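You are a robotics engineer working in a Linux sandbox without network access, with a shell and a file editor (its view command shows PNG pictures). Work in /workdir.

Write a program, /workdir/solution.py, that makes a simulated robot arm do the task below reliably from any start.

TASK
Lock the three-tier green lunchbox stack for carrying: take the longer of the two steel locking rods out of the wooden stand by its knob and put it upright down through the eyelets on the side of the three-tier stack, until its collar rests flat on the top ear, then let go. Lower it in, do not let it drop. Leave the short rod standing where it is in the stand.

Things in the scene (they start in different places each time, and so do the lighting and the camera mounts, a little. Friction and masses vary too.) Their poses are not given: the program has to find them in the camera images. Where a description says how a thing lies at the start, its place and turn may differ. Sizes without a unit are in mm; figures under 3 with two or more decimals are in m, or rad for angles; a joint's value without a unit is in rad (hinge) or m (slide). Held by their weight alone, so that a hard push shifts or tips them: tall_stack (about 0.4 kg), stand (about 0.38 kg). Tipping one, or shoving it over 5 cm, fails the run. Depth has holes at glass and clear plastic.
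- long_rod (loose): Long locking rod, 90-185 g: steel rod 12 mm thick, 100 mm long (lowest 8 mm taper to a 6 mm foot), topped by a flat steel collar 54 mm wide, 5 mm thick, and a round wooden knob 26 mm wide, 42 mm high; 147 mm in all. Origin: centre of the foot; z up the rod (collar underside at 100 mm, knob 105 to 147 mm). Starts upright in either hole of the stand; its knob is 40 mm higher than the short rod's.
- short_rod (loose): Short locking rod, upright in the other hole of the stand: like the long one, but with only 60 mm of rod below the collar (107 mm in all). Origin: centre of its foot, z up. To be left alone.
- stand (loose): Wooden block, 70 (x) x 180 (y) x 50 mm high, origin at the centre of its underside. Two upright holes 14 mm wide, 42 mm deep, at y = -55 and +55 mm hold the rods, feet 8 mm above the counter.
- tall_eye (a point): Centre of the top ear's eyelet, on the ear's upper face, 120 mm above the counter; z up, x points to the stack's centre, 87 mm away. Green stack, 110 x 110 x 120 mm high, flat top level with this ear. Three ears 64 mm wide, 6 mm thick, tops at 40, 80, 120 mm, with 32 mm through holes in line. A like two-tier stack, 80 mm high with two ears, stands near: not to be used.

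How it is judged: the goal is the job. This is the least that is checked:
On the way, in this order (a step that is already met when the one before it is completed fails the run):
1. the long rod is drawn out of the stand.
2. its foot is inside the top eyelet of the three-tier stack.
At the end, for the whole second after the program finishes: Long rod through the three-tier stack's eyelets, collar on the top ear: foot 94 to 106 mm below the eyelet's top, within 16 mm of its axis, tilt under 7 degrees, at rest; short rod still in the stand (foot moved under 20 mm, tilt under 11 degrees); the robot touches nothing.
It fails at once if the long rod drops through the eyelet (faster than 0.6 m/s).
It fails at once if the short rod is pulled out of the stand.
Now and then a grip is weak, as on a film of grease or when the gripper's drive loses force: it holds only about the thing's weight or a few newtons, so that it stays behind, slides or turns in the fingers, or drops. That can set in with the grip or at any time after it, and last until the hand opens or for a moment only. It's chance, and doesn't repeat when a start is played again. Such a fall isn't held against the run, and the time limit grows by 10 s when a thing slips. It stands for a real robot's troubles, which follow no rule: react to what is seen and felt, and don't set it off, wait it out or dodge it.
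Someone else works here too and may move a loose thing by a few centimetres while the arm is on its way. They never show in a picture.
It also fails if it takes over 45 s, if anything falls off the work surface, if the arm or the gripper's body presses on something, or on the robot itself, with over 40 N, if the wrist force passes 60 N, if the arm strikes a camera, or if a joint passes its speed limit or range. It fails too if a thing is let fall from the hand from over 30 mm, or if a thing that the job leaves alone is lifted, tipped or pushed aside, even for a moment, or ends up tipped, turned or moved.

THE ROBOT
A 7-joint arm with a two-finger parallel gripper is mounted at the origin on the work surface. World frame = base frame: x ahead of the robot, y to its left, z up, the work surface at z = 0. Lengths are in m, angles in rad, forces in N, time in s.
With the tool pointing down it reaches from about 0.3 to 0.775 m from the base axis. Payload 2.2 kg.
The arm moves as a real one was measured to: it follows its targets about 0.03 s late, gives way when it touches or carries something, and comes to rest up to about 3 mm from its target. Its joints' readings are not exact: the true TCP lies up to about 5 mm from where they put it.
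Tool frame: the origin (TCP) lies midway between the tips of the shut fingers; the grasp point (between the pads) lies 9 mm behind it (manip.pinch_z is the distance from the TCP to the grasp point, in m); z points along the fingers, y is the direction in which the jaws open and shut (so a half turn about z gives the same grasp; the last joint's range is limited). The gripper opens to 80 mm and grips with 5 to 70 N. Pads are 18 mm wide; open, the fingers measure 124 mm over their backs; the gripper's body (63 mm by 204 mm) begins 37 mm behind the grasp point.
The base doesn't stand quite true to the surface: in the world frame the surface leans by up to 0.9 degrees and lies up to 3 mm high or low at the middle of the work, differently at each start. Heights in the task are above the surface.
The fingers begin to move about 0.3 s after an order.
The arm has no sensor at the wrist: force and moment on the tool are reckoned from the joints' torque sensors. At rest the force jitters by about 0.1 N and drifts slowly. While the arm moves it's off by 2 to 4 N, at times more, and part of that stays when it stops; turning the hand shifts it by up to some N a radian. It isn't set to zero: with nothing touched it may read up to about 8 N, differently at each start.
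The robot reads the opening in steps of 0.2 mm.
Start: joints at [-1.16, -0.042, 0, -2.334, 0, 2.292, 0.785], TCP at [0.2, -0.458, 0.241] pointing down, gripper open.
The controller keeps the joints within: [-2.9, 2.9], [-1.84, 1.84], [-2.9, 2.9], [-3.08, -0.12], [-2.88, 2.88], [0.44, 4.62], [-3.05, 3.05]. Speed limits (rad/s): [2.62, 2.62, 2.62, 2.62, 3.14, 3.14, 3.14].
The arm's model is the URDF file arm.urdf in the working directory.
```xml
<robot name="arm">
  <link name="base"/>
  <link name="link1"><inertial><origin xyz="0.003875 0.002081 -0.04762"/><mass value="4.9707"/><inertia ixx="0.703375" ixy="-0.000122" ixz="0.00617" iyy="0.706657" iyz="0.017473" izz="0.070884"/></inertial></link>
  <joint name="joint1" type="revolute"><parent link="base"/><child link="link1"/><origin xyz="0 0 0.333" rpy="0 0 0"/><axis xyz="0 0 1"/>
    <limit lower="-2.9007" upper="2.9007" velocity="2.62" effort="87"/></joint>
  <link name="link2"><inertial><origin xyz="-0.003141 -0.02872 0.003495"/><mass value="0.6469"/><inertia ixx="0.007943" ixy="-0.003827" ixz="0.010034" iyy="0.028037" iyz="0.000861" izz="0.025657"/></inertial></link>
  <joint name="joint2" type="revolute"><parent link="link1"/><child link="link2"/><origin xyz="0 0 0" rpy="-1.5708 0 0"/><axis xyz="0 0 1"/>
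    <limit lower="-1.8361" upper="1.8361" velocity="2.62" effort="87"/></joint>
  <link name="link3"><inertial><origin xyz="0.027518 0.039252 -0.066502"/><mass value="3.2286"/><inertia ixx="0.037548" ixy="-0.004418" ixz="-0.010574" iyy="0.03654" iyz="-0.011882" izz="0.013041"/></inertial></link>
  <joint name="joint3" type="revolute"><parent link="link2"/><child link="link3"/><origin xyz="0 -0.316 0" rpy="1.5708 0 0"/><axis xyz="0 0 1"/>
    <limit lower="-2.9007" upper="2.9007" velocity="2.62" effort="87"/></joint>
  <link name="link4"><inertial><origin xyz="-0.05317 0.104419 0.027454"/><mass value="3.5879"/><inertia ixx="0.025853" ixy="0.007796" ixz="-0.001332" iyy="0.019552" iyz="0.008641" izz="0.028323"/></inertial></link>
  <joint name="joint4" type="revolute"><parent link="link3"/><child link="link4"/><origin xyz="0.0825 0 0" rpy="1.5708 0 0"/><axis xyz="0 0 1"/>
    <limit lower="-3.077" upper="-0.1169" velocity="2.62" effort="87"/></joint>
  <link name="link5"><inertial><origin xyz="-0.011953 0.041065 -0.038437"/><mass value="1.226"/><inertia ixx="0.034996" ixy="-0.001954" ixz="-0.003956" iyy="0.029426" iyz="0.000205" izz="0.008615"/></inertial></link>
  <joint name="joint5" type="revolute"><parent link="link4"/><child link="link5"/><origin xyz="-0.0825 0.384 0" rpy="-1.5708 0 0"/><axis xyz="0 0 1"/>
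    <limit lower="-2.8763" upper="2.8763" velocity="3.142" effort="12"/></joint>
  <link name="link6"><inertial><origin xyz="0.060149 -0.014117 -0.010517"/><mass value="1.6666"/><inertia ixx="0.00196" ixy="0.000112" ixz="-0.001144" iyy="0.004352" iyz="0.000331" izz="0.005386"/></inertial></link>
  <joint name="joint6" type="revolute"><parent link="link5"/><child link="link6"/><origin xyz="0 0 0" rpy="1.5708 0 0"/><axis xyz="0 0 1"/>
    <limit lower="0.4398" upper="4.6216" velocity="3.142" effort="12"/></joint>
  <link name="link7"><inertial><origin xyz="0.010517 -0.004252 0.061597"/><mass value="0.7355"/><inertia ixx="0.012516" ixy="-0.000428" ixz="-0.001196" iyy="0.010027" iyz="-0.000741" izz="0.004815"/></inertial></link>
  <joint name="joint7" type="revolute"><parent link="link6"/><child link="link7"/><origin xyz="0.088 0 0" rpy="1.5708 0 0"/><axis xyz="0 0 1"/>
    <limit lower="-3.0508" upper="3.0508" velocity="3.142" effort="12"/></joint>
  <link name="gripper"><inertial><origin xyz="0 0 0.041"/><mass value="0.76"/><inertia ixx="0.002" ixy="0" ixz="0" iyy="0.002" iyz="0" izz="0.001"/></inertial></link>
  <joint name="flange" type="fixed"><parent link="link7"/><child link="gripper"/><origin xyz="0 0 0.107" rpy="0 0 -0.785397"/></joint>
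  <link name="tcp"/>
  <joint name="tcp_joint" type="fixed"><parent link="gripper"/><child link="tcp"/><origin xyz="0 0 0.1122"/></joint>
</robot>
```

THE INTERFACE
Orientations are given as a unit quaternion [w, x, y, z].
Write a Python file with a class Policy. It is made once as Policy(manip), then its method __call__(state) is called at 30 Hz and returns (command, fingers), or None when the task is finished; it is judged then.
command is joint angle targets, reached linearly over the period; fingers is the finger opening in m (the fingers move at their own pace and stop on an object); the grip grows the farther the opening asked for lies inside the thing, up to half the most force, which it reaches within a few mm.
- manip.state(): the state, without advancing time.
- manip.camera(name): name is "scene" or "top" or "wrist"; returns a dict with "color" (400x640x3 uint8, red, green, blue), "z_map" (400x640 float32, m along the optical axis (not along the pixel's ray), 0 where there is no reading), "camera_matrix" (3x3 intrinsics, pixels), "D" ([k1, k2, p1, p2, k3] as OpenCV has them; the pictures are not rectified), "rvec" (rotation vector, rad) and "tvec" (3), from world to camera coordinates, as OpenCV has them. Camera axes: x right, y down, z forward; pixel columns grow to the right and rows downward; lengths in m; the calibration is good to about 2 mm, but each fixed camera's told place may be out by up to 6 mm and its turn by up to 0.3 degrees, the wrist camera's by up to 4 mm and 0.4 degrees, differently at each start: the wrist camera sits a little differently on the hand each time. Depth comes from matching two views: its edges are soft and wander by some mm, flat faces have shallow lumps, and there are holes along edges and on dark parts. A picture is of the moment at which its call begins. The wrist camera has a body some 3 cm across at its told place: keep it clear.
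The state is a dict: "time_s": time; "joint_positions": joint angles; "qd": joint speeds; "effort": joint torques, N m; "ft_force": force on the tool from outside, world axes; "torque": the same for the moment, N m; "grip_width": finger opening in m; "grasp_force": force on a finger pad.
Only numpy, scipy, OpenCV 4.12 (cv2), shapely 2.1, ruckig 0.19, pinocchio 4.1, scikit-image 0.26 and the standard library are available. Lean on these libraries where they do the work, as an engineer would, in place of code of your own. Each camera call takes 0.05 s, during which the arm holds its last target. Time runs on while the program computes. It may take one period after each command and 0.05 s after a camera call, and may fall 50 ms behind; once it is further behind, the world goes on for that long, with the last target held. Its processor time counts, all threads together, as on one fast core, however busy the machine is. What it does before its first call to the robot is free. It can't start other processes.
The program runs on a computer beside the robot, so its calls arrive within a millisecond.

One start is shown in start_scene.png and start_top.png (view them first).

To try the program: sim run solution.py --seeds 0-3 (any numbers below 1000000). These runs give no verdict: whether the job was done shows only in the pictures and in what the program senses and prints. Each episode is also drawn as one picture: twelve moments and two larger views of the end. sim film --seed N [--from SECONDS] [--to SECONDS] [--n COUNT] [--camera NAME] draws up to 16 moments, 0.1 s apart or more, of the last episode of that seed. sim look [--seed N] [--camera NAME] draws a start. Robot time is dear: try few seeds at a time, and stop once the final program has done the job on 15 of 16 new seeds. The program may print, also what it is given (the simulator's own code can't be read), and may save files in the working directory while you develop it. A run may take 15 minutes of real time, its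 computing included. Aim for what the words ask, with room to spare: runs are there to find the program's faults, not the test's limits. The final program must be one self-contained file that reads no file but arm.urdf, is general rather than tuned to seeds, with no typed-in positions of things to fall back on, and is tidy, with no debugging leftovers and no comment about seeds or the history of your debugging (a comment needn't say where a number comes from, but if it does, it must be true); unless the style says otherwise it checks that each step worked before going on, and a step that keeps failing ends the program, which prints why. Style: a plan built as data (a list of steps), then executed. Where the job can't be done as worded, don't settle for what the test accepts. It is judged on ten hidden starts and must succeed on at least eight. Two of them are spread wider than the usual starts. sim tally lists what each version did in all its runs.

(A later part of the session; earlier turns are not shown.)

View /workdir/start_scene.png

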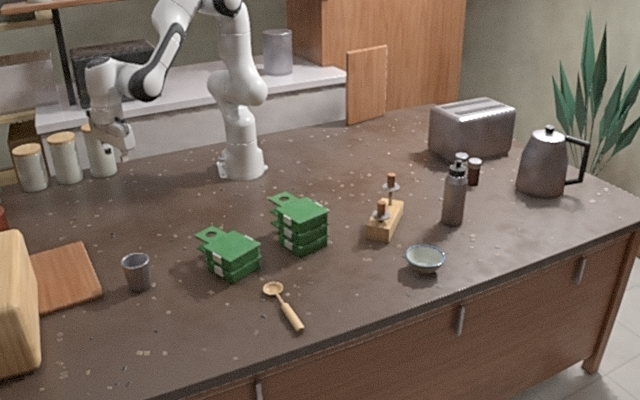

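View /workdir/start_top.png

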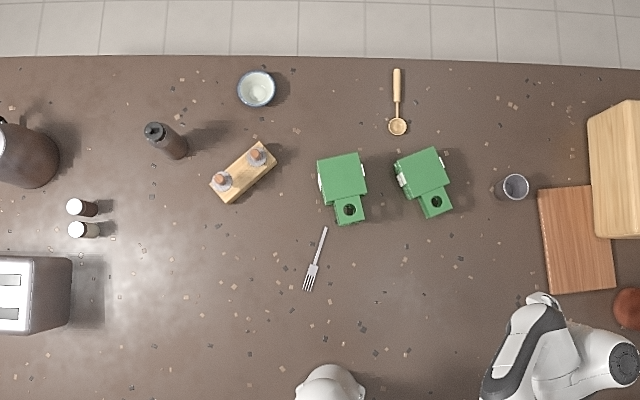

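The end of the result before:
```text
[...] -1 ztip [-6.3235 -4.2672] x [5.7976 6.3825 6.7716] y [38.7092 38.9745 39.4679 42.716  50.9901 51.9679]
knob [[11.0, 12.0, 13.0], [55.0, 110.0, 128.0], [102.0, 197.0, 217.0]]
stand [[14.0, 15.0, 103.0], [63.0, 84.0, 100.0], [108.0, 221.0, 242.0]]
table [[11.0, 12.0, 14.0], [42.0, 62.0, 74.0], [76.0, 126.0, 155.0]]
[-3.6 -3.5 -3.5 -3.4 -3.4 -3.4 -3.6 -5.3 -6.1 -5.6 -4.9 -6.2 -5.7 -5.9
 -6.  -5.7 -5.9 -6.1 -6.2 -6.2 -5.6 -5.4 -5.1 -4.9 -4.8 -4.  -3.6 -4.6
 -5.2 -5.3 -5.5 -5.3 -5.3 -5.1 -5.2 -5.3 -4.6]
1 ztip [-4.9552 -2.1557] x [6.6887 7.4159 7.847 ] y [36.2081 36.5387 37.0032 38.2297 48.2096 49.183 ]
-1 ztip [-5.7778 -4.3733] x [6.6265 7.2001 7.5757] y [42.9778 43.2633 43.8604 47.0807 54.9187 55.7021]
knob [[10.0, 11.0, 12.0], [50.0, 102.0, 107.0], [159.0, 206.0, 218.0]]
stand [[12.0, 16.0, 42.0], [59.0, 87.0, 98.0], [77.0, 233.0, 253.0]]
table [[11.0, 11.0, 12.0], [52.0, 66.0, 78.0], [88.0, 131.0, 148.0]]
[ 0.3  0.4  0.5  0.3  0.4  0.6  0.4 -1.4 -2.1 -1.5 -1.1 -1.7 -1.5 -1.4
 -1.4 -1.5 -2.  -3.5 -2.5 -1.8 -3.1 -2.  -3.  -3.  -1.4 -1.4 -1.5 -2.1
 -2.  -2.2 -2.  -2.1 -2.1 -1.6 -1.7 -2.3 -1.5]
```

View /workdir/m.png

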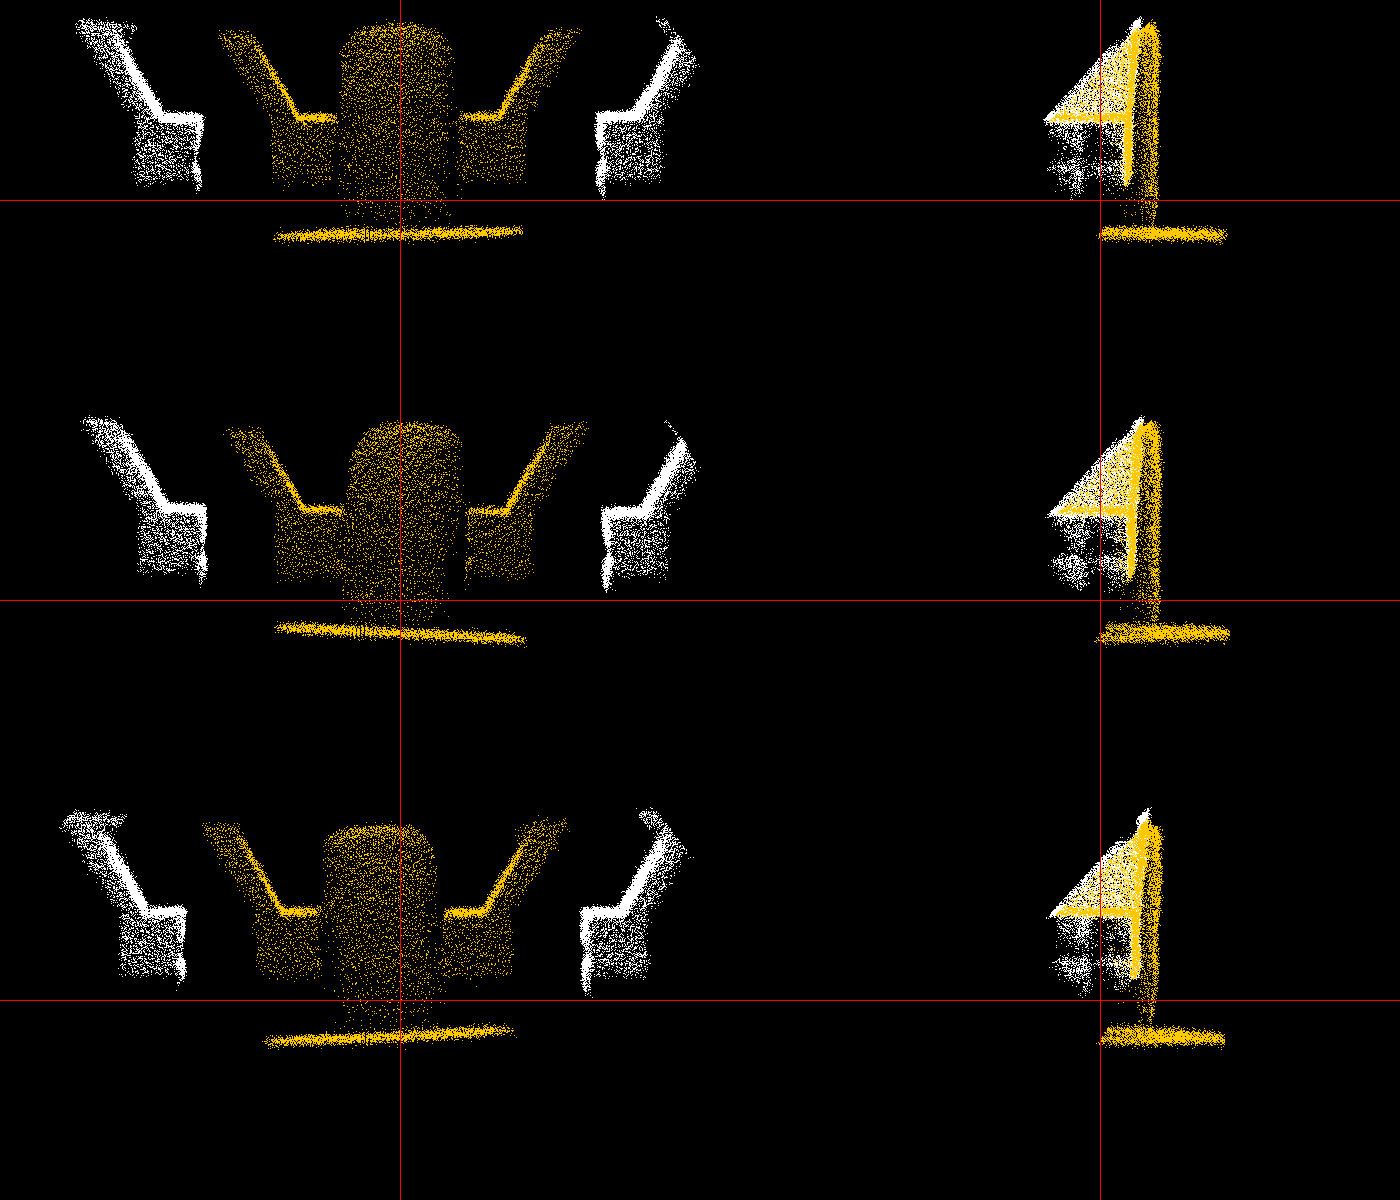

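```bash
cd /workdir; cat > solution.py <<'E'
"""Lock the three-tier lunchbox stack with the long rod.

The top camera gives the layout.  The wrist camera then measures the rod (in
the stand, in the hand, or wherever it has fallen) and the eyelet.  The job is
the list PLAN near the end of the file: each step checks its own result, and a
step that fails names the step from which to go on.  Units: m, rad, N, s.
"""
from collections import Counter
from dataclasses import dataclass
from typing import Callable

import cv2
import numpy as np
import pinocchio as pin
import ruckig
from scipy import ndimage
from scipy.interpolate import CubicSpline
from scipy.optimize import least_squares
from scipy.spatial.transform import Rotation

cv2.setNumThreads(1)

PERIOD = 1 / 30
UP = np.array([0.0, 0.0, 1.0])

# The things.  Lengths along a rod count from its collar's underside.
SHAFT_RADIUS, SHAFT_LENGTH = 0.006, 0.100
COLLAR_RADIUS, COLLAR_TOP = 0.027, 0.005
KNOB_RADIUS, KNOB_TOP = 0.013, 0.047
STAND_HEIGHT, HOLE_SPACING = 0.050, 0.110
LONG_COLLAR_HEIGHT, SHORT_COLLAR_HEIGHT = 0.108, 0.068
STACK_HEIGHT, STACK_HALF_WIDTH, EYE_TO_CENTRE = 0.120, 0.055, 0.087
EAR_HALF_WIDTH, EYE_RADIUS = 0.032, 0.016

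# The gripper.
PAD_HALF_WIDTH = 0.009
OPEN, NARROW, SHUT = 0.060, 0.042, 0.0
EMPTY_WIDTH = 0.012        # fingers closer than this hold nothing
FIRM_GRIP = 15.0           # least pad force of a sound grip

# Margins.
CARRY_CLEARANCE = 0.045    # under the foot: more than the knob can slide
HAND_CLEARANCE = 0.004
TOUCH_FORCE = 4.0          # less than it takes to tip the stack by its ear
BUMP_FORCE = 9.0


@dataclass(frozen=True)
class Pace:
    """Limits on the speed and the acceleration of the TCP."""
    speed: float
    accel: float


TRAVEL, CARRY, NEAR = Pace(0.6, 1.2), Pace(0.35, 0.7), Pace(0.15, 0.5)
THREAD, CREEP = Pace(0.05, 0.3), Pace(0.02, 0.2)


class StepFailed(Exception):
    """A step did not work.  `resume` overrides the step's usual fallback."""

    def __init__(self, reason, resume=None):
        super().__init__(reason)
        self.resume = resume


# ------------------------------------------------------------------ geometry

def unit(v):
    return v / np.linalg.norm(v)


def angle_between(a, b):
    return float(np.arccos(np.clip(a @ b, -1, 1)))


def azimuth(v):
    return float(np.arctan2(v[1], v[0]))


def heading(yaw):
    return np.array([np.cos(yaw), np.sin(yaw), 0.0])


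def turn(axis, angle):
    return Rotation.from_rotvec(np.asarray(axis) * angle).as_matrix()


def turn_onto(a, b):
    """The least rotation that takes direction a to direction b."""
    return Rotation.align_vectors([b], [a])[0].as_matrix()


def pointing_down(yaw):
    """Tool orientation with the fingers down and the camera towards `yaw`."""
    return turn(UP, yaw) @ np.diag([1.0, -1.0, -1.0])


def shifted(pose, offset):
    return pin.SE3(pose.rotation, pose.translation + offset)


def to_frame(pose, points):
    return (points - pose.translation) @ pose.rotation


def thinned(points, count):
    return points[::max(1, len(points) // count)]


def grid(*axes):
    return np.stack(np.meshgrid(*axes), -1).reshape(-1, len(axes))


@dataclass
class Plane:
    """A nearly level plane, z = slope . (x, y) + level."""
    slope: np.ndarray
    level: float

    @classmethod
    def fit(cls, points, bands):
        """Fit to the bulk of the points, within ever narrower bands."""
        points = thinned(points, 4000).astype(float)
        plane = cls(np.zeros(2), np.median(points[:, 2]))
        for band in bands:
            near = points[abs(plane.height(points)) < band]
            design = np.c_[near[:, :2], np.ones(len(near))]
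            coeffs = np.linalg.lstsq(design, near[:, 2], rcond=None)[0]
            plane = cls(coeffs[:2], coeffs[2])
        return plane

    @property
    def normal(self):
        return unit(np.r_[-self.slope, 1.0])

    def height(self, points):
        return points[..., 2] - points[..., :2] @ self.slope - self.level

    def point(self, xy, height=0.0):
        return np.r_[xy[:2], xy[:2] @ self.slope + self.level + height]


@dataclass
class Rod:
    """A rod's pose: the middle of its collar's underside, and foot-to-knob."""
    collar: np.ndarray
    axis: np.ndarray

    def at(self, along):
        return self.collar + along * self.axis

    @property
    def foot(self):
        return self.at(-SHAFT_LENGTH)

    @property
    def tilt(self):
        return angle_between(self.axis, UP)

    def moved(self, pose):
        return Rod(pose.act(self.collar), pose.rotation @ self.axis)

    def apart(self, other):
        return max(np.linalg.norm(self.collar - other.collar),
                   np.linalg.norm(self.at(KNOB_TOP) - other.at(KNOB_TOP)))

    def distances(self, points, viewpoint):
        """Distances to the knob's top and side, the collar's face and rim, and
        the shaft.  Only the collar's face turned to `viewpoint` counts."""
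        offset = points - self.collar
        s = offset @ self.axis
        r = np.sqrt(np.maximum((offset ** 2).sum(-1) - s ** 2, 0))
        from_knob_side = (viewpoint - self.collar) @ self.axis > 0
        face, hub = (COLLAR_TOP, KNOB_RADIUS) if from_knob_side else (0, SHAFT_RADIUS)
        r0, r1, s0, s1 = np.array([
            (0, KNOB_RADIUS, KNOB_TOP, KNOB_TOP),
            (KNOB_RADIUS, KNOB_RADIUS, COLLAR_TOP, KNOB_TOP),
            (hub, COLLAR_RADIUS, face, face),
            (COLLAR_RADIUS, COLLAR_RADIUS, 0, COLLAR_TOP),
            (SHAFT_RADIUS, SHAFT_RADIUS, -SHAFT_LENGTH, 0)]).T[..., None]
        return np.hypot(r - np.clip(r, r0, r1), s - np.clip(s, s0, s1))

    def distance(self, points, viewpoint):
        return self.distances(points, viewpoint).min(0)


@dataclass
class Stack:
    """The tall stack: its top eyelet, the way to its centre, its top face."""
    eye: np.ndarray
    yaw: float
    top: Plane


class HeightMap:
    """The highest thing seen over each cell of the counter, as world z."""
    CELL = 0.004
    CORNER = np.array([-0.2, -0.9])
    SHAPE = (300, 450)

    def __init__(self):
        self.z = np.zeros(self.SHAPE, np.float32)
        self.padded = self.z

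    def cells(self, points):
        index = ((points[..., :2] - self.CORNER) / self.CELL).astype(int)
        index = np.clip(index, 0, np.array(self.SHAPE) - 1)
        return index[..., 0], index[..., 1]

    def update(self, points):
        seen = np.full(self.SHAPE, -np.inf, np.float32)
        np.maximum.at(seen, self.cells(points), points[:, 2].astype(np.float32))
        self.z = np.where(np.isfinite(seen), seen, self.z)
        self._pad()

    def cut_down(self, centre, radius, z):
        """Forget whatever stands above z around `centre`."""
        span = np.arange(-radius, radius, self.CELL / 2)
        disc = grid(span, span)
        cells = self.cells(centre[:2] + disc[np.hypot(*disc.T) < radius])
        self.z[cells] = np.minimum(self.z[cells], z)
        self._pad()

    def clearance(self, points):
        return float((points[..., 2] - self.padded[self.cells(points)]).min())

    def _pad(self):
        self.padded = cv2.dilate(self.z, np.ones((3, 3), np.uint8))


# ---------------------------------------------------------------- perception

class View:
    """One picture as world points, with masks for the colours that matter."""
    _rays = {}

    def __init__(self, name, shot, stride=1, correction=np.zeros(3)):
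        depth = shot["z_map"]
        if name not in self._rays:
            rows, columns = depth.shape
            pixels = grid(np.arange(0.0, columns, stride), np.arange(0.0, rows, stride))
            rays = cv2.undistortPoints(pixels[:, None], shot["camera_matrix"], shot["D"])
            self._rays[name] = np.c_[rays[:, 0], np.ones(len(rays))].reshape(rows // stride, -1, 3)
        kernel = np.ones((3, 3), np.uint8)
        step = (cv2.dilate(depth, kernel) - cv2.erode(depth, kernel))[::stride, ::stride]
        depth = depth[::stride, ::stride]
        rotation = cv2.Rodrigues(np.asarray(shot["rvec"], float))[0]
        self.origin = -rotation.T @ np.ravel(shot["tvec"]) + correction
        self.points = self.origin + (self._rays[name] * depth[..., None]) @ rotation
        self.valid = depth > 0
        self.smooth = self.valid & (step < 0.03 * depth)
        colour = np.ascontiguousarray(shot["color"][::stride, ::stride])
        hue, saturation, _ = cv2.split(cv2.cvtColor(colour, cv2.COLOR_RGB2HSV))
        self.green = (hue > 40) & (hue < 90) & (saturation > 25)
        self.brown = (hue < 20) & (saturation > 65)


def camera_correction(points, pinch_z):
    """What to add to wrist-camera points, given in the tool frame, to put the
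    open fingers' pads where they must be.  None if the pads are not seen."""
    sides = []
    for sign in (1, -1):
        x, y, z = (points * [1, sign, 1]).T
        finger = (y > 0.025) & (y < 0.060) & (z > -0.026) & (z < 0.005) & (abs(x) < 0.02)
        if finger.sum() < 100:
            return None
        x, y, z = x[finger], y[finger], z[finger]
        inner = np.percentile(y, 5)
        front = np.percentile(x[z > np.percentile(z, 99) - 0.012], 85)
        ledge = (y > inner + 0.002) & (y < inner + 0.006) & (x < front - 0.003)
        if not ledge.any():
            return None
        sides.append((front, inner, np.median(z[ledge])))
    (x0, y0, z0), (x1, y1, z1) = sides
    return np.array([PAD_HALF_WIDTH - (x0 + x1) / 2, (y1 - y0) / 2, -2 * pinch_z - (z0 + z1) / 2])


def spot_long_rod(heights, counter):
    """Coarse pose of the long rod: the peak of the height map that has the
    stand under it and the short rod beside it.  None if there is none."""
    long_top, short_top = LONG_COLLAR_HEIGHT + KNOB_TOP, SHORT_COLLAR_HEIGHT + KNOB_TOP
    block = [(x, y, STAND_HEIGHT) for x in (0.045, 0.055, 0.065) for y in (-0.02, 0, 0.02)]
    beside = [(x, y, 0.0) for x in (0, 0.055, 0.11) for y in (-0.055, 0.055)]
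    model = np.array(block + beside + [(HOLE_SPACING, 0, short_top - 0.008)] * 5)
    layouts = np.array([model @ turn(UP, yaw).T for yaw in np.radians(np.arange(0, 360, 6))])
    z = cv2.blur(heights.padded, (3, 3))
    best, least = None, 0.012
    for cell in np.argwhere((z == ndimage.maximum_filter(z, 11)) & (z > short_top)):
        base = counter.point(heights.CORNER + (cell + 0.5) * heights.CELL)
        if abs(z[tuple(cell)] - base[2] - long_top) > 0.025:
            continue
        expected = base + layouts
        misfit = np.minimum(abs(z[heights.cells(expected)] - expected[..., 2]), 0.03).mean(1).min()
        if misfit < least:
            best, least = Rod(base + LONG_COLLAR_HEIGHT * UP, UP), misfit
    return best


def fit_rod(points, viewpoint, guesses):
    """Fit the rod's shape to points, from the best of the guesses.  Returns the
    rod and the share of the points on it, or None if its knob and collar are
    not both borne out."""
    if len(points) < 60:
        return None
    sample = thinned(points, 250)
    rod = min(guesses, key=lambda g: np.minimum(g.distance(sample, viewpoint), 0.006).mean())
    points = thinned(points, 1500)
    for gate in (0.008, 0.004, 0.002):
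        near = thinned(points[rod.distance(points, viewpoint) < gate], 500)
        if len(near) < 40:
            return None
        across = turn_onto(UP, rod.axis)[:, :2]

        def varied(x, start=rod, across=across):
            return Rod(start.collar + x[:3], unit(start.axis + across @ x[3:] / KNOB_TOP))

        fit = least_squares(lambda x: varied(x * 1e-3).distance(near, viewpoint) * 1e3, np.zeros(5),
                            loss="soft_l1", f_scale=0.7, ftol=1e-3, max_nfev=15)
        rod = varied(fit.x * 1e-3)
    on = rod.distances(points, viewpoint) < 0.0015
    on_knob, on_collar = on[:2].any(0).mean(), on[2:4].any(0).mean()
    if on_knob < 0.03 or on_collar < 0.03:
        return None
    return rod, on.any(0).mean()


def points_around(points, centre, radius):
    return points[((points - centre) ** 2).sum(-1) < radius ** 2]


def find_rods(view, usable, counter):
    """Every rod in a wrist view, standing or lying, found by its knob."""
    height = counter.height(view.points)
    usable = usable & view.smooth & ~view.green & (height > 0.006)
    labels, count = ndimage.label(ndimage.binary_erosion(usable & view.brown & (height > 0.018)))
    directions = [UP] + [np.cos(rise) * heading(yaw) + np.sin(rise) * UP
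                         for rise in (-0.3, 0.25, 0.8) for yaw in np.radians(np.arange(0, 360, 20))]
    scene, rods = view.points[usable], []
    for label in np.flatnonzero(np.bincount(labels.ravel())[1:] >= 20) + 1:
        blob = view.points[labels == label]
        blob = blob[blob[:, 2] > np.percentile(blob[:, 2], 97) - 0.030]
        if np.ptp(blob[:, :2], axis=0).max() > 0.065:
            continue
        middle = blob.mean(0)
        middle += 0.008 * unit(middle - view.origin)
        guesses = [Rod(middle - along * axis, axis) for axis in directions for along in (0.026, 0.036)]
        found = fit_rod(points_around(scene, middle, 0.048), view.origin, guesses)
        if found and is_solid(found[0], view):
            rods.append(found[0])
    return rods


def is_solid(rod, view):
    """Whether the view agrees with a knob and collar there: of the lines of
    sight through them, few pass on behind, and most end on the rod."""
    sight = view.points[view.smooth] - view.origin
    reach = np.linalg.norm(sight, axis=1)
    sight /= reach[:, None]
    knob = rod.at((COLLAR_TOP + KNOB_TOP) / 2) - view.origin
    along = sight @ knob
    at_knob = knob @ knob - along ** 2 < (0.8 * KNOB_RADIUS) ** 2
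    face = rod.at(COLLAR_TOP / 2) - view.origin
    with np.errstate(divide="ignore", invalid="ignore"):
        to_face = (face @ rod.axis) / (sight @ rod.axis)
        at_collar = np.linalg.norm(sight * to_face[:, None] - face, axis=1) < 0.85 * COLLAR_RADIUS
    aimed = at_knob | at_collar
    if aimed.sum() < 20:
        return False
    on_rod = rod.distance(view.origin + sight[aimed] * reach[aimed, None], view.origin) < 0.0025
    behind = ~on_rod & (reach[aimed] > np.where(at_knob, along, to_face)[aimed])
    return behind.mean() < 0.08 and on_rod.mean() > 0.6


def outline_distance(xy, eye, yaw):
    """Signed distance to the outline of a stack's top face, negative on it."""
    x, y = ((xy - eye) @ turn(UP, yaw)[:2, :2]).T

    def box(dx, dy):
        return np.hypot(np.maximum(dx, 0), np.maximum(dy, 0)) + np.minimum(np.maximum(dx, dy), 0)

    lid = box(abs(x - EYE_TO_CENTRE) - STACK_HALF_WIDTH, abs(y) - STACK_HALF_WIDTH)
    ear = box(np.maximum(-x - EAR_HALF_WIDTH, x - EYE_TO_CENTRE), abs(y) - EAR_HALF_WIDTH)
    return np.maximum(np.minimum(lid, ear), EYE_RADIUS - np.hypot(x, y))


def find_stack(view, counter, prior=None):
    """Fit the outline of the green face at the tall stack's height, or None."""
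    face = view.smooth & view.green & (abs(counter.height(view.points) - STACK_HEIGHT) < 0.018)
    if prior:
        face &= np.linalg.norm(view.points - prior.eye, axis=-1) < 0.25
    labels, count = ndimage.label(ndimage.binary_closing(face))
    if count == 0:
        return None
    face &= labels == np.argmax(np.bincount(labels[face], minlength=1))
    if face.sum() < 500:
        return None
    top = Plane.fit(view.points[face], (0.010, 0.005, 0.003))
    middle = view.points[face].mean(0)[:2]

    # A line of sight that ends on the plane lies inside the outline; one that
    # passes through it lies outside; one that ends above it tells nothing.
    height, above = top.height(view.points), top.height(view.origin)
    xy = view.origin[:2] + (view.points - view.origin)[..., :2] * (
        above / np.maximum(above - height, 1e-3))[..., None]
    close = view.valid & (np.linalg.norm(xy - middle, axis=-1) < 0.16)
    inside, outside = close & view.green & (abs(height) < 0.008), close & (height < -0.012)
    if not outside.any():
        return None
    edge = np.ones((7, 7), np.uint8)
    inner = np.r_[thinned(xy[inside & (cv2.dilate(np.uint8(outside), edge) > 0)], 400), thinned(xy[inside], 100)]
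    outer = np.r_[thinned(xy[outside & (cv2.dilate(np.uint8(inside), edge) > 0)], 400), thinned(xy[outside], 100)]
    samples, sign = np.r_[inner, outer], np.r_[np.ones(len(inner)), -np.ones(len(outer))]

    def misfit(x):
        return np.maximum(sign * outline_distance(samples, x[:2], x[2]), 0) * 1e3

    def refined(guess):
        return least_squares(misfit, guess, loss="soft_l1", x_scale=[1, 1, 15], ftol=1e-3, max_nfev=25).x

    def fits(x):
        return (misfit(x) > 3).mean() < 0.06

    pose = refined(np.r_[prior.eye[:2], prior.yaw]) if prior else None
    if pose is None or not fits(pose):
        guesses = [np.r_[middle - 0.8 * EYE_TO_CENTRE * heading(yaw)[:2], yaw]
                   for yaw in np.radians(np.arange(0, 360, 15))]
        guesses.sort(key=lambda x: misfit(x).mean())
        pose = min(map(refined, guesses[:3]), key=lambda x: misfit(x).mean())
    return Stack(top.point(pose), pose[2], top) if fits(pose) else None


# -------------------------------------------------------------------- motion

class Arm:
    """Kinematics, kept well inside the joints' ranges and away from folding."""
    LOWER = np.array([-2.7, -1.6, -2.6, -2.9, -2.7, 0.8, -2.9])
    UPPER = np.array([2.7, 1.6, 2.6, -0.3, 2.7, 4.2, 2.9])
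    REST = np.array([0.0, 0.1, 0.0, -2.1, 0.0, 2.2, np.pi / 4])
    JOINT_SPEED, JOINT_ACCEL = 1.4, 3.0

    def __init__(self):
        self.model = pin.buildModelFromUrdf("arm.urdf")
        self.data = self.model.createData()
        self.tcp = self.model.getFrameId("tcp")

    def pose(self, q):
        pin.framesForwardKinematics(self.model, self.data, q)
        return self.data.oMf[self.tcp].copy()

    def skeleton(self, q):
        """Points along the arm, from the base to the TCP."""
        tcp = self.pose(q).translation
        joints = np.array([frame.translation for frame in self.data.oMi] + [tcp])
        return np.linspace(joints[:-1], joints[1:], 5, axis=1).reshape(-1, 3)

    def solve(self, goal, q):
        """Joints near q that put the TCP at `goal`, or None."""
        for _ in range(60):
            pose = self.pose(q)
            error = np.r_[goal.translation - pose.translation, pin.log3(goal.rotation @ pose.rotation.T)]
            if abs(error).max() < 5e-5:
                return q
            jacobian = pin.computeFrameJacobian(self.model, self.data, q, self.tcp, pin.LOCAL_WORLD_ALIGNED)
            for _ in range(2):
                step = jacobian.T @ np.linalg.solve(jacobian @ jacobian.T + 1e-4 * np.eye(6), error)
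                jacobian[:, ((q <= self.LOWER) & (step < 0)) | ((q >= self.UPPER) & (step > 0))] = 0
            q = np.clip(q + step / max(1, abs(step).max() / 0.4), self.LOWER, self.UPPER)
        return None

    def posture(self, goal):
        """A relaxed, elbow-up set of joints for `goal`, or None."""
        bearing = azimuth(goal.translation)
        twist = azimuth(goal.rotation[:, 1]) + np.pi / 2 - bearing
        q = self.REST.copy()
        q[0] = bearing
        q[6] = (q[6] - twist + np.pi) % (2 * np.pi) - np.pi
        return self.solve(goal, np.clip(q, self.LOWER, self.UPPER))

    def line(self, q, goal):
        """Joint waypoints that take the TCP straight to `goal`, or None."""
        start = self.pose(q)
        offset, swing = goal.translation - start.translation, pin.log3(goal.rotation @ start.rotation.T)
        count = 2 + int(max(np.linalg.norm(offset) / 0.02, np.linalg.norm(swing) / 0.1))
        path = [q]
        for share in np.arange(1, count + 1) / count:
            q = self.solve(pin.SE3(pin.exp3(share * swing) @ start.rotation, start.translation + share * offset), q)
            if q is None or abs(q - path[-1]).max() > 0.3:
                return None
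            path.append(q)
        return np.array(path)

    def arc(self, start, end, rise):
        """Joint waypoints from start to end, raised by `rise` midway, or None."""
        middle = (start + end) / 2
        middle = self.solve(shifted(self.pose(middle), rise * UP), middle)
        if middle is None:
            return None
        path = CubicSpline([0, 0.5, 1], [start, middle, end])(np.linspace(0, 1, 25))
        return np.clip(path, self.LOWER, self.UPPER)


class Robot:
    """The arm, hand and cameras.  Methods that take time are generators that
    yield once per control period."""

    def __init__(self, manip):
        self.manip = manip
        self.arm = Arm()
        self.state = manip.state()
        self.target = np.array(self.state["joint_positions"])
        self.opening = self.state["grip_width"]
        self.camera_offset = np.zeros(3)
        self.camera_place = np.zeros(3)

    @property
    def pose(self):
        return self.arm.pose(np.array(self.state["joint_positions"]))

    @property
    def empty(self):
        return self.state["grip_width"] < EMPTY_WIDTH

    @property
    def firm(self):
        return self.state["grasp_force"] > FIRM_GRIP and not self.empty

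    def calibrate_camera(self):
        """Correct the wrist camera's told place by how it sees the open fingers."""
        self.camera_offset = np.zeros(3)
        view, pose = self.wrist_view(), self.pose
        offset = camera_correction(to_frame(pose, view.points[view.smooth]), self.manip.pinch_z)
        if offset is not None and np.linalg.norm(offset) < 0.008:
            self.camera_offset = offset
        self.camera_place = to_frame(pose, view.origin)

    def wrist_view(self):
        self.state = self.manip.state()
        return View("wrist", self.manip.camera("wrist"), 2, self.pose.rotation @ self.camera_offset)

    def not_fingers(self, view):
        """Mask of the valid points of a wrist view that are not on the fingers."""
        x, y, z = np.moveaxis(to_frame(self.pose, view.points), -1, 0)
        beyond = abs(y) - self.state["grip_width"] / 2
        return view.valid & ~((beyond > -0.002) & (beyond < 0.04) & (abs(x) < 0.014) & (z < 0.002))

    def hull(self, opening):
        """Points on the fingers, the gripper's body, the camera and the wrist."""
        tips = grid([-0.01, 0, 0.01], opening / 2 + np.array([0, 0.006, 0.013]), [0, -0.017])
        backs = grid([-0.012, 0, 0.012], opening / 2 + np.array([0.012, 0.024]), [-0.032])
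        fingers = np.r_[tips, backs]
        body = grid(np.linspace(-0.032, 0.032, 5), np.linspace(-0.102, 0.102, 15), [-0.046, -0.112])
        camera = self.camera_place + grid(*[[-0.02, 0, 0.02]] * 3)
        wrist = grid([-0.05, 0, 0.05], [-0.05, 0, 0.05], [-0.15, -0.2, -0.25])
        return np.r_[fingers, fingers * [1, -1, 1], body, camera, wrist]

    def is_clear(self, path, heights, hull):
        """Whether the hull and the arm keep off the things and the arm's column."""
        if path is None:
            return False
        for q in path:
            forearm, pose = self.arm.skeleton(q)[20:35], self.arm.pose(q)
            points = hull @ pose.rotation.T + pose.translation
            if (heights.clearance(points) < HAND_CLEARANCE or heights.clearance(forearm) < 0.09
                    or np.hypot(*points[:, :2].T).min() < 0.15):
                return False
        return True

    def wait(self, seconds):
        for _ in range(round(seconds / PERIOD)):
            yield

    def settle(self):
        for count in range(15):
            yield
            if count >= 2 and abs(self.state["qd"]).max() < 0.01:
                return

    def set_fingers(self, opening):
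        """Order an opening and wait until the fingers reach it or are stopped."""
        self.opening = opening
        if abs(self.state["grip_width"] - opening) < 0.002:
            return
        yield from self.wait(0.5)
        still = 0
        for _ in range(45):
            width = self.state["grip_width"]
            yield
            still = still + 1 if abs(self.state["grip_width"] - width) < 1e-4 else 0
            if still >= 4:
                return

    def follow(self, path, pace, stop=None):
        """Follow joint waypoints.  Brakes and returns False if `stop()` comes true."""
        shares = np.linspace(0, 1, len(path))
        spline = CubicSpline(shares, path)
        places = np.array([self.arm.pose(q).translation for q in path])
        length = max(np.linalg.norm(np.diff(places, axis=0), axis=1).max() * (len(path) - 1), 1e-4)
        sweep = max(abs(spline(shares, 1)).max(), 1e-4)
        accel = min(pace.accel / length, Arm.JOINT_ACCEL / sweep)
        timing, now, then = ruckig.Ruckig(1, PERIOD), ruckig.InputParameter(1), ruckig.OutputParameter(1)
        now.current_position, now.target_position = [0.0], [1.0]
        now.max_velocity = [min(pace.speed / length, Arm.JOINT_SPEED / sweep)]
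        now.max_acceleration, now.max_jerk = [accel], [8 * accel]
        stopped, result = False, ruckig.Result.Working
        while result == ruckig.Result.Working:
            if not stopped and stop and stop():
                stopped = True
                now.control_interface = ruckig.ControlInterface.Velocity
                now.max_acceleration, now.max_jerk = [3 * accel], [90 * accel]
            result = timing.update(now, then)
            then.pass_to_input(now)
            self.target = spline(np.clip(then.new_position[0], 0, 1))
            yield
        yield from self.settle()
        return not stopped

    def move(self, goal, pace, stop=None):
        """Move the TCP straight to `goal`, allowing for the arm's present sag."""
        sag = self.arm.pose(self.target).translation - self.pose.translation
        path = self.arm.line(self.target, shifted(goal, np.clip(sag, -0.003, 0.003)))
        if path is None:
            raise StepFailed("the arm cannot make the move")
        return (yield from self.follow(path, pace, stop))

    def shift(self, offset, pace, stop=None):
        """Move the TCP by `offset` without turning the hand."""
        goal = pin.SE3(self.arm.pose(self.target).rotation, self.pose.translation + offset)
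        return (yield from self.move(goal, pace, stop))

    def feeler(self, limit, direction=None):
        """A test of whether the force on the tool has grown by `limit` since
        now, along `direction` or in any direction."""
        start = np.array(self.state["ft_force"])

        def touched():
            change = self.state["ft_force"] - start
            return (np.linalg.norm(change) if direction is None else change @ direction) > limit
        return touched


# ------------------------------------------------------------------- the job

class Job:
    """The steps of the plan, and what they have learned about the scene."""

    def __init__(self, robot):
        self.robot = robot
        self.counter = None
        self.heights = HeightMap()
        self.stack = None
        self.rod = None        # the long rod in the world, as last seen
        self.held = None       # the long rod in the tool frame, while in the hand
        self.grasp = None      # tool pose at which to take the rod
        self.astray = False    # the rod has left the hand unseen

    # -- looking

    def look_for_rod(self):
        """Find the long rod in a wrist view, and bring the map up to date."""
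        robot = self.robot
        view = robot.wrist_view()
        usable = robot.not_fingers(view)
        ground = view.points[usable & view.smooth & (abs(self.counter.height(view.points)) < 0.015)]
        if len(ground) > 15000:
            self.counter = Plane.fit(ground, (0.015, 0.006, 0.003))
        rods = [rod for rod in find_rods(view, usable, self.counter)
                if rod.tilt > 0.25 or abs(self.counter.height(rod.collar) - SHORT_COLLAR_HEIGHT) > 0.015]
        self.heights.update(view.points[usable & view.smooth])
        if not rods:
            return False
        self.rod = min(rods, key=self.rod.apart)
        self.strike_rod_from_map()
        self.stack = find_stack(view, self.counter, self.stack) or self.stack
        return True

    def strike_rod_from_map(self):
        rod = self.rod
        below = rod.collar[2] - COLLAR_RADIUS * np.sin(rod.tilt) - 0.002
        for along, radius in ((0.0, COLLAR_RADIUS + 0.007), (KNOB_TOP - 0.01, KNOB_RADIUS + 0.007)):
            self.heights.cut_down(rod.at(along), radius, below)

    def track_rod(self, view, guesses):
        """The rod near the first guess in a wrist view, or None."""
        points = view.points[self.robot.not_fingers(view) & view.smooth & ~view.green]
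        points = points[self.counter.height(points) > 0.006]
        near = guesses[0].distance(points, view.origin) < 0.008
        near |= np.linalg.norm(points - guesses[0].at(0.015), axis=1) < 0.055
        found = fit_rod(points[near], view.origin, guesses)
        return found[0] if found and found[1] > 0.4 else None

    def check_grip(self):
        """Fail, back to the search for the rod, if the hand has lost it."""
        if self.robot.empty:
            self.rod, self.held, self.astray = self.held.moved(self.robot.pose), None, True
            raise StepFailed("the rod slipped out of the fingers", resume="locate")

    def look_in_hand(self):
        """Measure the rod in the fingers, where it may have slid or turned."""
        self.check_grip()
        view, pose = self.robot.wrist_view(), self.robot.pose
        pinch = pin.SE3(np.eye(3), -self.robot.manip.pinch_z * UP)
        slid = [Rod(self.held.at(-slide), self.held.axis)
                for slide in (0, -0.006, 0.006, 0.012, 0.018, 0.024, 0.03, 0.036)]
        swings = [pinch * pin.SE3(turn([0, 1, 0], angle), np.zeros(3)) * pinch.inverse()
                  for angle in (0, -0.2, 0.2, -0.4, 0.4, -0.65, 0.65, -0.9, 0.9, -1.2, 1.2)]
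        rod = self.track_rod(view, [rod.moved(pose * swing) for swing in swings for rod in slid])
        if rod is None:
            yield from self.robot.wait(0.5)
            self.check_grip()
            raise StepFailed("the rod cannot be made out in the fingers")
        self.rod, self.held = rod, rod.moved(pose.inverse())
        return view

    def off_axis(self, point):
        """The way from `point` to the eyelets' axis, across that axis."""
        offset, normal = self.stack.eye - point, self.stack.top.normal
        return offset - (offset @ normal) * normal

    def is_seated(self):
        return (abs(self.stack.top.height(self.rod.collar)) < 0.003
                and np.linalg.norm(self.off_axis(self.rod.collar)) < EYE_RADIUS - SHAFT_RADIUS + 0.003
                and angle_between(self.rod.axis, self.stack.top.normal) < np.radians(4))

    # -- getting about

    def hull(self, opening=None):
        """Points on the hand and on the rod in it, in the tool frame."""
        hull = self.robot.hull(self.robot.opening if opening is None else opening)
        if self.held is None:
            return hull
        shaft = np.linspace(self.held.foot, self.held.collar, 6)
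        return np.r_[hull, shaft]

    def route(self, end):
        """Clear joint waypoints from here to the joints `end`, or None."""
        for rise in (0.0, 0.04, 0.1, 0.18):
            path = self.robot.arm.arc(self.robot.target, end, rise)
            if path is not None and self.robot.is_clear(path[1:], self.heights, self.hull()):
                return path
        return None

    def route_to_first(self, goals):
        """A clear route to the first of the tool poses that has one, or None."""
        for goal in goals:
            end = self.robot.arm.posture(goal)
            path = None if end is None else self.route(end)
            if path is not None:
                return path
        return None

    def view_from(self, place):
        """Take the empty hand, pointing down, to `place` or as near as it goes."""
        bearing, radius = azimuth(place), np.hypot(*place[:2])
        path = self.route_to_first(
            pin.SE3(pointing_down(bearing), np.clip(radius, 0.36, farthest) * heading(bearing) + (place[2] + rise) * UP)
            for farthest in (0.74, 0.68, 0.6) for rise in (0, 0.08))
        if path is None:
            raise StepFailed("there is no clear way to a place to look from")
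        yield from self.robot.follow(path, TRAVEL)

    def back_off(self):
        """Open the hand and draw it off the knob."""
        robot = self.robot
        yield from robot.set_fingers(max(robot.opening, NARROW if self.is_slanted() else OPEN))
        self.held = None
        yield from robot.shift(-0.055 * robot.pose.rotation[:, 2] + 0.01 * UP, NEAR)
        if self.is_slanted():
            yield from robot.shift(0.08 * UP, CARRY)

    def is_slanted(self):
        return angle_between(self.robot.pose.rotation[:, 2], -UP) > np.radians(25)

    def grasps(self):
        """Tool poses and openings for taking the knob, the best first."""
        rod, pinch_z = self.rod, self.robot.manip.pinch_z
        if rod.tilt < np.radians(30):
            lean = turn_onto(UP, rod.axis) if rod.tilt > np.radians(6) else np.eye(3)
            turns = [lean @ pointing_down(azimuth(rod.collar) + yaw)
                     for yaw in np.radians([0, 30, -30, 60, -60, 90, -90, 135, -135])]
            along = COLLAR_TOP + 0.005 + pinch_z
        else:
            # A lying rod is taken from above its knob's end, with the camera on
            # the foot's side; the hand later leans by `pitch` to stand it up.
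            jaws = unit(np.cross(UP, rod.axis))
            endwise = np.c_[np.cross(jaws, -rod.axis), jaws, -rod.axis]
            if endwise[2, 0] < 0:
                endwise = endwise * [-1, -1, 1]
            turns = [turn(rod.axis, roll) @ endwise @ turn([0, 1, 0], -pitch)
                     for roll in np.radians([0, 25, -25, 45, -45]) for pitch in np.radians([35, 50, 65, 80])]
            along = COLLAR_TOP + 0.021
        return [(pin.SE3(rotation, rod.at(along) + pinch_z * rotation[:, 2]), opening)
                for opening in (OPEN, NARROW) for rotation in turns]

    def upright_pose(self, rotation, foot_height):
        """The tool pose nearest `rotation` that stands the held rod on the
        eyelets' axis, with its foot `foot_height` above the top ear."""
        normal = self.stack.top.normal
        rotation = turn_onto(rotation @ self.held.axis, normal) @ rotation
        return pin.SE3(rotation, self.stack.eye + foot_height * normal - rotation @ self.held.foot)

    # -- the steps

    def survey(self):
        """Find the counter, the tall stack and the long rod from above."""
        robot = self.robot
        yield
        robot.calibrate_camera()
        view = View("top", robot.manip.camera("top"))
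        radius = np.hypot(view.points[..., 0], view.points[..., 1])
        in_reach = view.smooth & (radius > 0.25) & (radius < 0.8) & (view.points[..., 0] > 0.2)
        self.counter = Plane.fit(view.points[in_reach & (abs(view.points[..., 2]) < 0.03)], (0.02, 0.01, 0.005))
        points = view.points[view.valid]
        on_arm = points[:, 2] > 0.03
        raised = points[on_arm]
        on_arm[on_arm] = np.any([((raised - centre) ** 2).sum(1) < 0.14 ** 2
                                 for centre in robot.arm.skeleton(robot.target)[::2]], axis=0)
        self.heights.update(points[~on_arm & (points[:, 2] < 0.3)])
        self.stack = find_stack(view, self.counter)
        if self.stack is None:
            raise StepFailed("the three-tier stack is not to be seen")
        self.rod = spot_long_rod(self.heights, self.counter)
        if self.rod is None:
            raise StepFailed("the stand with the long rod is not to be seen")

    def locate(self):
        """Find the long rod with the wrist camera, at rest."""
        robot = self.robot
        robot.opening = OPEN
        if self.astray:
            yield from robot.shift(0.05 * UP, NEAR)
        last = self.counter.point(self.rod.collar)
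        outward = heading(azimuth(last))
        sideways = np.cross(UP, outward)
        places = [] if self.astray else [self.rod.at(KNOB_TOP) + 0.09 * UP]
        places += [last + 0.34 * UP + ahead * outward + aside * sideways
                   for ahead, aside in ((0.03, 0), (0.18, 0), (0.03, 0.2), (0.03, -0.2), (-0.14, 0))]
        for place in places:
            yield from self.view_from(place)
            if self.look_for_rod():
                break
        else:
            raise StepFailed("the long rod is not to be seen")
        for _ in range(12 if self.astray else 0):
            before = self.rod
            yield from robot.wait(0.25)
            if self.look_for_rod() and self.rod.apart(before) < 0.003:
                break
        self.astray = False
        if self.is_seated():
            return "inspect"

    def approach(self):
        """Bring the open fingers in line with the knob, just short of it."""
        robot, arm = self.robot, self.robot.arm
        for grasp, opening in self.grasps():
            end = arm.posture(shifted(grasp, -0.055 * grasp.rotation[:, 2]))
            if end is None or not robot.is_clear(arm.line(end, grasp), self.heights, self.hull(opening)):
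                continue
            path = self.route(end)
            if path is not None:
                break
        else:
            raise StepFailed("there is no clear way to the knob")
        robot.opening = opening
        yield from robot.follow(path, CARRY)
        planned = self.rod
        self.rod = self.track_rod(robot.wrist_view(), [planned]) or planned
        if self.rod is planned or self.rod.apart(planned) > 0.012:
            raise StepFailed("the rod is no longer where it was seen")
        self.grasp = shifted(grasp, self.rod.at(0.02) - planned.at(0.02))

    def grip(self):
        """Put the fingers round the knob, centre them on it and shut them."""
        robot = self.robot
        arrived = yield from robot.move(self.grasp, NEAR, robot.feeler(BUMP_FORCE))
        rod = self.track_rod(robot.wrist_view(), [self.rod])
        if not arrived or rod is None or rod.apart(self.rod) > 0.01:
            yield from self.back_off()
            raise StepFailed("the knob is not between the fingers")
        error = self.grasp.translation + rod.at(0.02) - self.rod.at(0.02) - robot.pose.translation
        if np.linalg.norm(error) > 0.0012:
            yield from robot.shift(error, THREAD)
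        yield from robot.set_fingers(SHUT)
        self.rod, self.held = rod, rod.moved(robot.pose.inverse())
        if not robot.firm or abs(robot.state["grip_width"] - 2 * KNOB_RADIUS) > 0.004:
            yield from self.back_off()
            raise StepFailed("the grip on the knob is not sound")

    def draw(self):
        """Lift the rod a little, see that it comes along, then lift it clear."""
        robot = self.robot
        start, before = self.rod, self.held
        yield from robot.shift(0.022 * UP, NEAR, lambda: not robot.firm)
        yield from self.look_in_hand()
        if not robot.firm or (before.collar - self.held.collar) @ before.axis > 0.003:
            raised = max(self.rod.collar[2] - start.collar[2], 0)
            yield from robot.shift(-raised * UP, THREAD, robot.feeler(TOUCH_FORCE, UP))
            yield from self.back_off()
            raise StepFailed("the rod slides in the fingers", resume="locate")
        lowest = min(self.rod.foot[2], self.rod.collar[2] - COLLAR_RADIUS)
        rise = max(self.stack.eye[2] + CARRY_CLEARANCE - lowest, 0)
        yield from robot.shift(rise * UP, CARRY, lambda: robot.empty)
        self.check_grip()

    def carry(self):
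        """Take the rod over the stack, hand pointing down, and sight the eyelet."""
        robot, stack = self.robot, self.stack
        goals = []
        for rise in (0.0, 0.06):
            for yaw in (azimuth(stack.eye), stack.yaw):
                rotation = pointing_down(yaw)
                rod = self.held.moved(pin.SE3(rotation, np.zeros(3)))
                lowest = min(rod.foot[2], rod.collar[2] - COLLAR_RADIUS, -0.08)
                aside = 0.05 * rotation[:, 1] if rod.tilt > np.radians(15) else 0
                goals.append(pin.SE3(rotation, stack.eye + (CARRY_CLEARANCE + rise - lowest) * UP + aside))
        path = self.route_to_first(goals)
        if path is None:
            raise StepFailed("there is no clear way to the stack")
        yield from robot.follow(path, CARRY, lambda: robot.empty)
        view = yield from self.look_in_hand()
        stack = find_stack(view, self.counter, self.stack)
        if stack is None:
            yield from robot.shift(0.1 * UP, CARRY, lambda: robot.empty)
            view = yield from self.look_in_hand()
            stack = find_stack(view, self.counter, self.stack)
        if stack is None:
            raise StepFailed("the eyelet is not to be seen")
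        self.stack = stack
        scene = view.points[robot.not_fingers(view) & view.smooth]
        self.heights.update(scene[self.rod.distance(scene, view.origin) > 0.015])

    def stand_up(self):
        """Turn the rod upright, with the hand on a side that leaves it room to descend."""
        robot, arm = self.robot, self.robot.arm
        hand = robot.hull(OPEN)
        for yaw in np.radians([0, 30, -30, 60, -60, 90, -90, 120, -120, 150, -150, 180]):
            rotation = turn(UP, yaw) @ robot.pose.rotation
            above = self.upright_pose(rotation, CARRY_CLEARANCE)
            if yaw == 0 and self.rod.tilt < np.radians(15):
                end, path = arm.solve(above, robot.target), []
            else:
                end = arm.posture(above)
                path = None if end is None else self.route(end)
            if end is None or path is None:
                continue
            if robot.is_clear(arm.line(end, self.upright_pose(rotation, -SHAFT_LENGTH)), self.heights, hand):
                if len(path):
                    yield from robot.follow(path, CARRY, lambda: robot.empty)
                    yield from self.look_in_hand()
                return
        raise StepFailed("there is no room for the hand over the eyelet")

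    def look_at_both(self):
        """Measure the held rod and, if the camera faces it well, the stack."""
        view = yield from self.look_in_hand()
        if not self.is_slanted():
            self.stack = find_stack(view, self.counter, self.stack) or self.stack

    def align(self):
        """Stand the rod just above the eyelet, on its axis."""
        robot = self.robot
        for _ in range(5):
            height = 0.012 if np.linalg.norm(self.off_axis(self.rod.foot)) < 0.02 else 0.03
            yield from robot.move(self.upright_pose(robot.pose.rotation, height), NEAR, lambda: robot.empty)
            yield from self.look_at_both()
            errors = [np.linalg.norm(self.off_axis(end)) for end in (self.rod.foot, self.rod.collar)]
            if max(errors) < 0.0025:
                return
        raise StepFailed("the rod does not come to rest over the eyelet")

    def lower(self):
        """Thread the eyelets in stages until the collar lies on the top ear."""
        robot = self.robot
        for _ in range(9):
            gap = self.stack.top.height(self.rod.collar)
            if gap < 0.0004:
                return
            pace, to_gap = (THREAD, max(gap - 0.04, 0.008)) if gap > 0.012 else (CREEP, -0.0008)
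            touched = robot.feeler(TOUCH_FORCE, UP)
            goal = self.upright_pose(robot.pose.rotation, to_gap - SHAFT_LENGTH)
            arrived = yield from robot.move(goal, pace, lambda: robot.empty or touched())
            yield from self.look_at_both()
            gap = self.stack.top.height(self.rod.collar)
            if gap < 0.002 and (to_gap < 0 or not arrived):
                return
            if not arrived and touched():
                break
        clear = 0.02 - self.stack.top.height(self.rod.foot)
        yield from robot.shift(max(clear, 0) * UP, NEAR, lambda: robot.empty)
        raise StepFailed("the rod stopped before its collar reached the ear")

    def release(self):
        """Let go and draw the hand away."""
        yield from self.back_off()
        if self.robot.state["grasp_force"] > 1.0:
            raise StepFailed("the fingers have not let go")

    def inspect(self):
        """See that the collar lies flat on the top ear."""
        if self.is_slanted() or not self.look_for_rod():
            yield from self.view_from(self.stack.eye + 0.14 * UP)
            if not self.look_for_rod():
                raise StepFailed("the long rod is not to be seen at the eyelet")
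        if not self.is_seated():
            raise StepFailed("the collar does not lie flat on the top ear")


@dataclass(frozen=True)
class Step:
    """`action` may return the name of a later step to skip to."""
    name: str
    action: Callable
    fallback: str
    tries: int = 3


PLAN = [
    Step("survey", Job.survey, fallback="survey"),
    Step("locate", Job.locate, fallback="locate", tries=2),
    Step("approach", Job.approach, fallback="locate", tries=4),
    Step("grip", Job.grip, fallback="locate", tries=4),
    Step("draw", Job.draw, fallback="draw", tries=4),
    Step("carry", Job.carry, fallback="carry"),
    Step("stand up", Job.stand_up, fallback="carry"),
    Step("align", Job.align, fallback="carry"),
    Step("lower", Job.lower, fallback="carry"),
    Step("release", Job.release, fallback="release", tries=2),
    Step("inspect", Job.inspect, fallback="locate"),
]


def execute(plan, job):
    """Run the plan's steps; yields once per control period."""
    index_of = {step.name: index for index, step in enumerate(plan)}
    failures, index = Counter(), 0
    while index < len(plan):
        step = plan[index]
        try:
            skip_to = yield from step.action(job)
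            index = index_of[skip_to] if skip_to else index + 1
        except StepFailed as failure:
            failures[step.name] += 1
            if failures[step.name] >= step.tries:
                print(f"Giving up: step '{step.name}' failed {step.tries} times: {failure}.")
                return
            print(f"Step '{step.name}' failed: {failure}.")
            index = index_of[failure.resume or step.fallback]
    print("Done: the long rod is through the eyelets, its collar on the top ear.")


class Policy:
    def __init__(self, manip):
        self.robot = Robot(manip)
        self.run = execute(PLAN, Job(self.robot))

    def __call__(self, state):
        self.robot.state = state
        try:
            next(self.run)
        except StopIteration:
            return None
        return self.robot.target, self.robot.opening
E
cat > off1.py <<'E'
import pickle,glob,time,numpy as np,pinocchio as pin
import solution as S
from solution import *
np.set_printoptions(precision=4,suppress=True)
class M:
    pinch_z=.0088
    def state(s):return s.st
    def camera(s,n):return s.c[n]
for f in sorted(glob.glob('data/cap*')):
    d=pickle.load(open(f,'rb'));m=M();m.st=d['st'];m.c=d;r=Robot(m);j=Job(r);t=time.time()
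    list(j.survey());print(r.camera_offset*1e3,j.rod.collar,j.stack.eye,j.stack.yaw,j.counter,round(time.time()-t,3))
for f in sorted(glob.glob('data/ex_*')):
    sh,log=pickle.load(open(f,'rb'));C={c['tag']:c for c in sh};m=M();m.st=dict(log[0][0]);m.c={'top':C['top'],'wrist':C['start']};r=Robot(m);j=Job(r);list(j.survey())
    print('==',r.camera_offset*1e3,j.rod.collar,j.stack.eye,j.stack.yaw)
    def at(tag,w):
        m.c['wrist']=C[tag];m.st=dict(m.st,joint_positions=r.arm.posture(pin.SE3(C[tag]['T'])),grip_width=w);r.state=m.st
    for tag in('k0.1','k0.05','k0.015'):
        at(tag,.08);t=time.time();print(tag,j.look_for_rod(),j.rod,j.stack.eye,round(time.time()-t,3))
    at('around',.08);t=time.time();j.rod=j.track_rod(r.wrist_view(),[j.rod]);print(j.rod,round(time.time()-t,3));j.held=j.rod.moved(r.pose.inverse());print(j.held)
    for tag in('closed','lift1','lifted','over','over2'):
        at(tag,.0254);t=time.time();list(j.look_at_both());print(tag,j.held,j.stack.eye,round(j.stack.yaw,3),j.stack.top.slope,round(time.time()-t,3))
E
OMP_NUM_THREADS=1 python off1.py
```

```text
Traceback (most recent call last):
  File "/workdir/off1.py", line 11, in <module>
    list(j.survey());print(r.camera_offset*1e3,j.rod.collar,j.stack.eye,j.stack.yaw,j.counter,round(time.time()-t,3))
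    ~~~~^^^^^^^^^^^^
  File "/workdir/solution.py", line 821, in survey
    raise StepFailed("the three-tier stack is not to be seen")
solution.StepFailed: the three-tier stack is not to be seen
```

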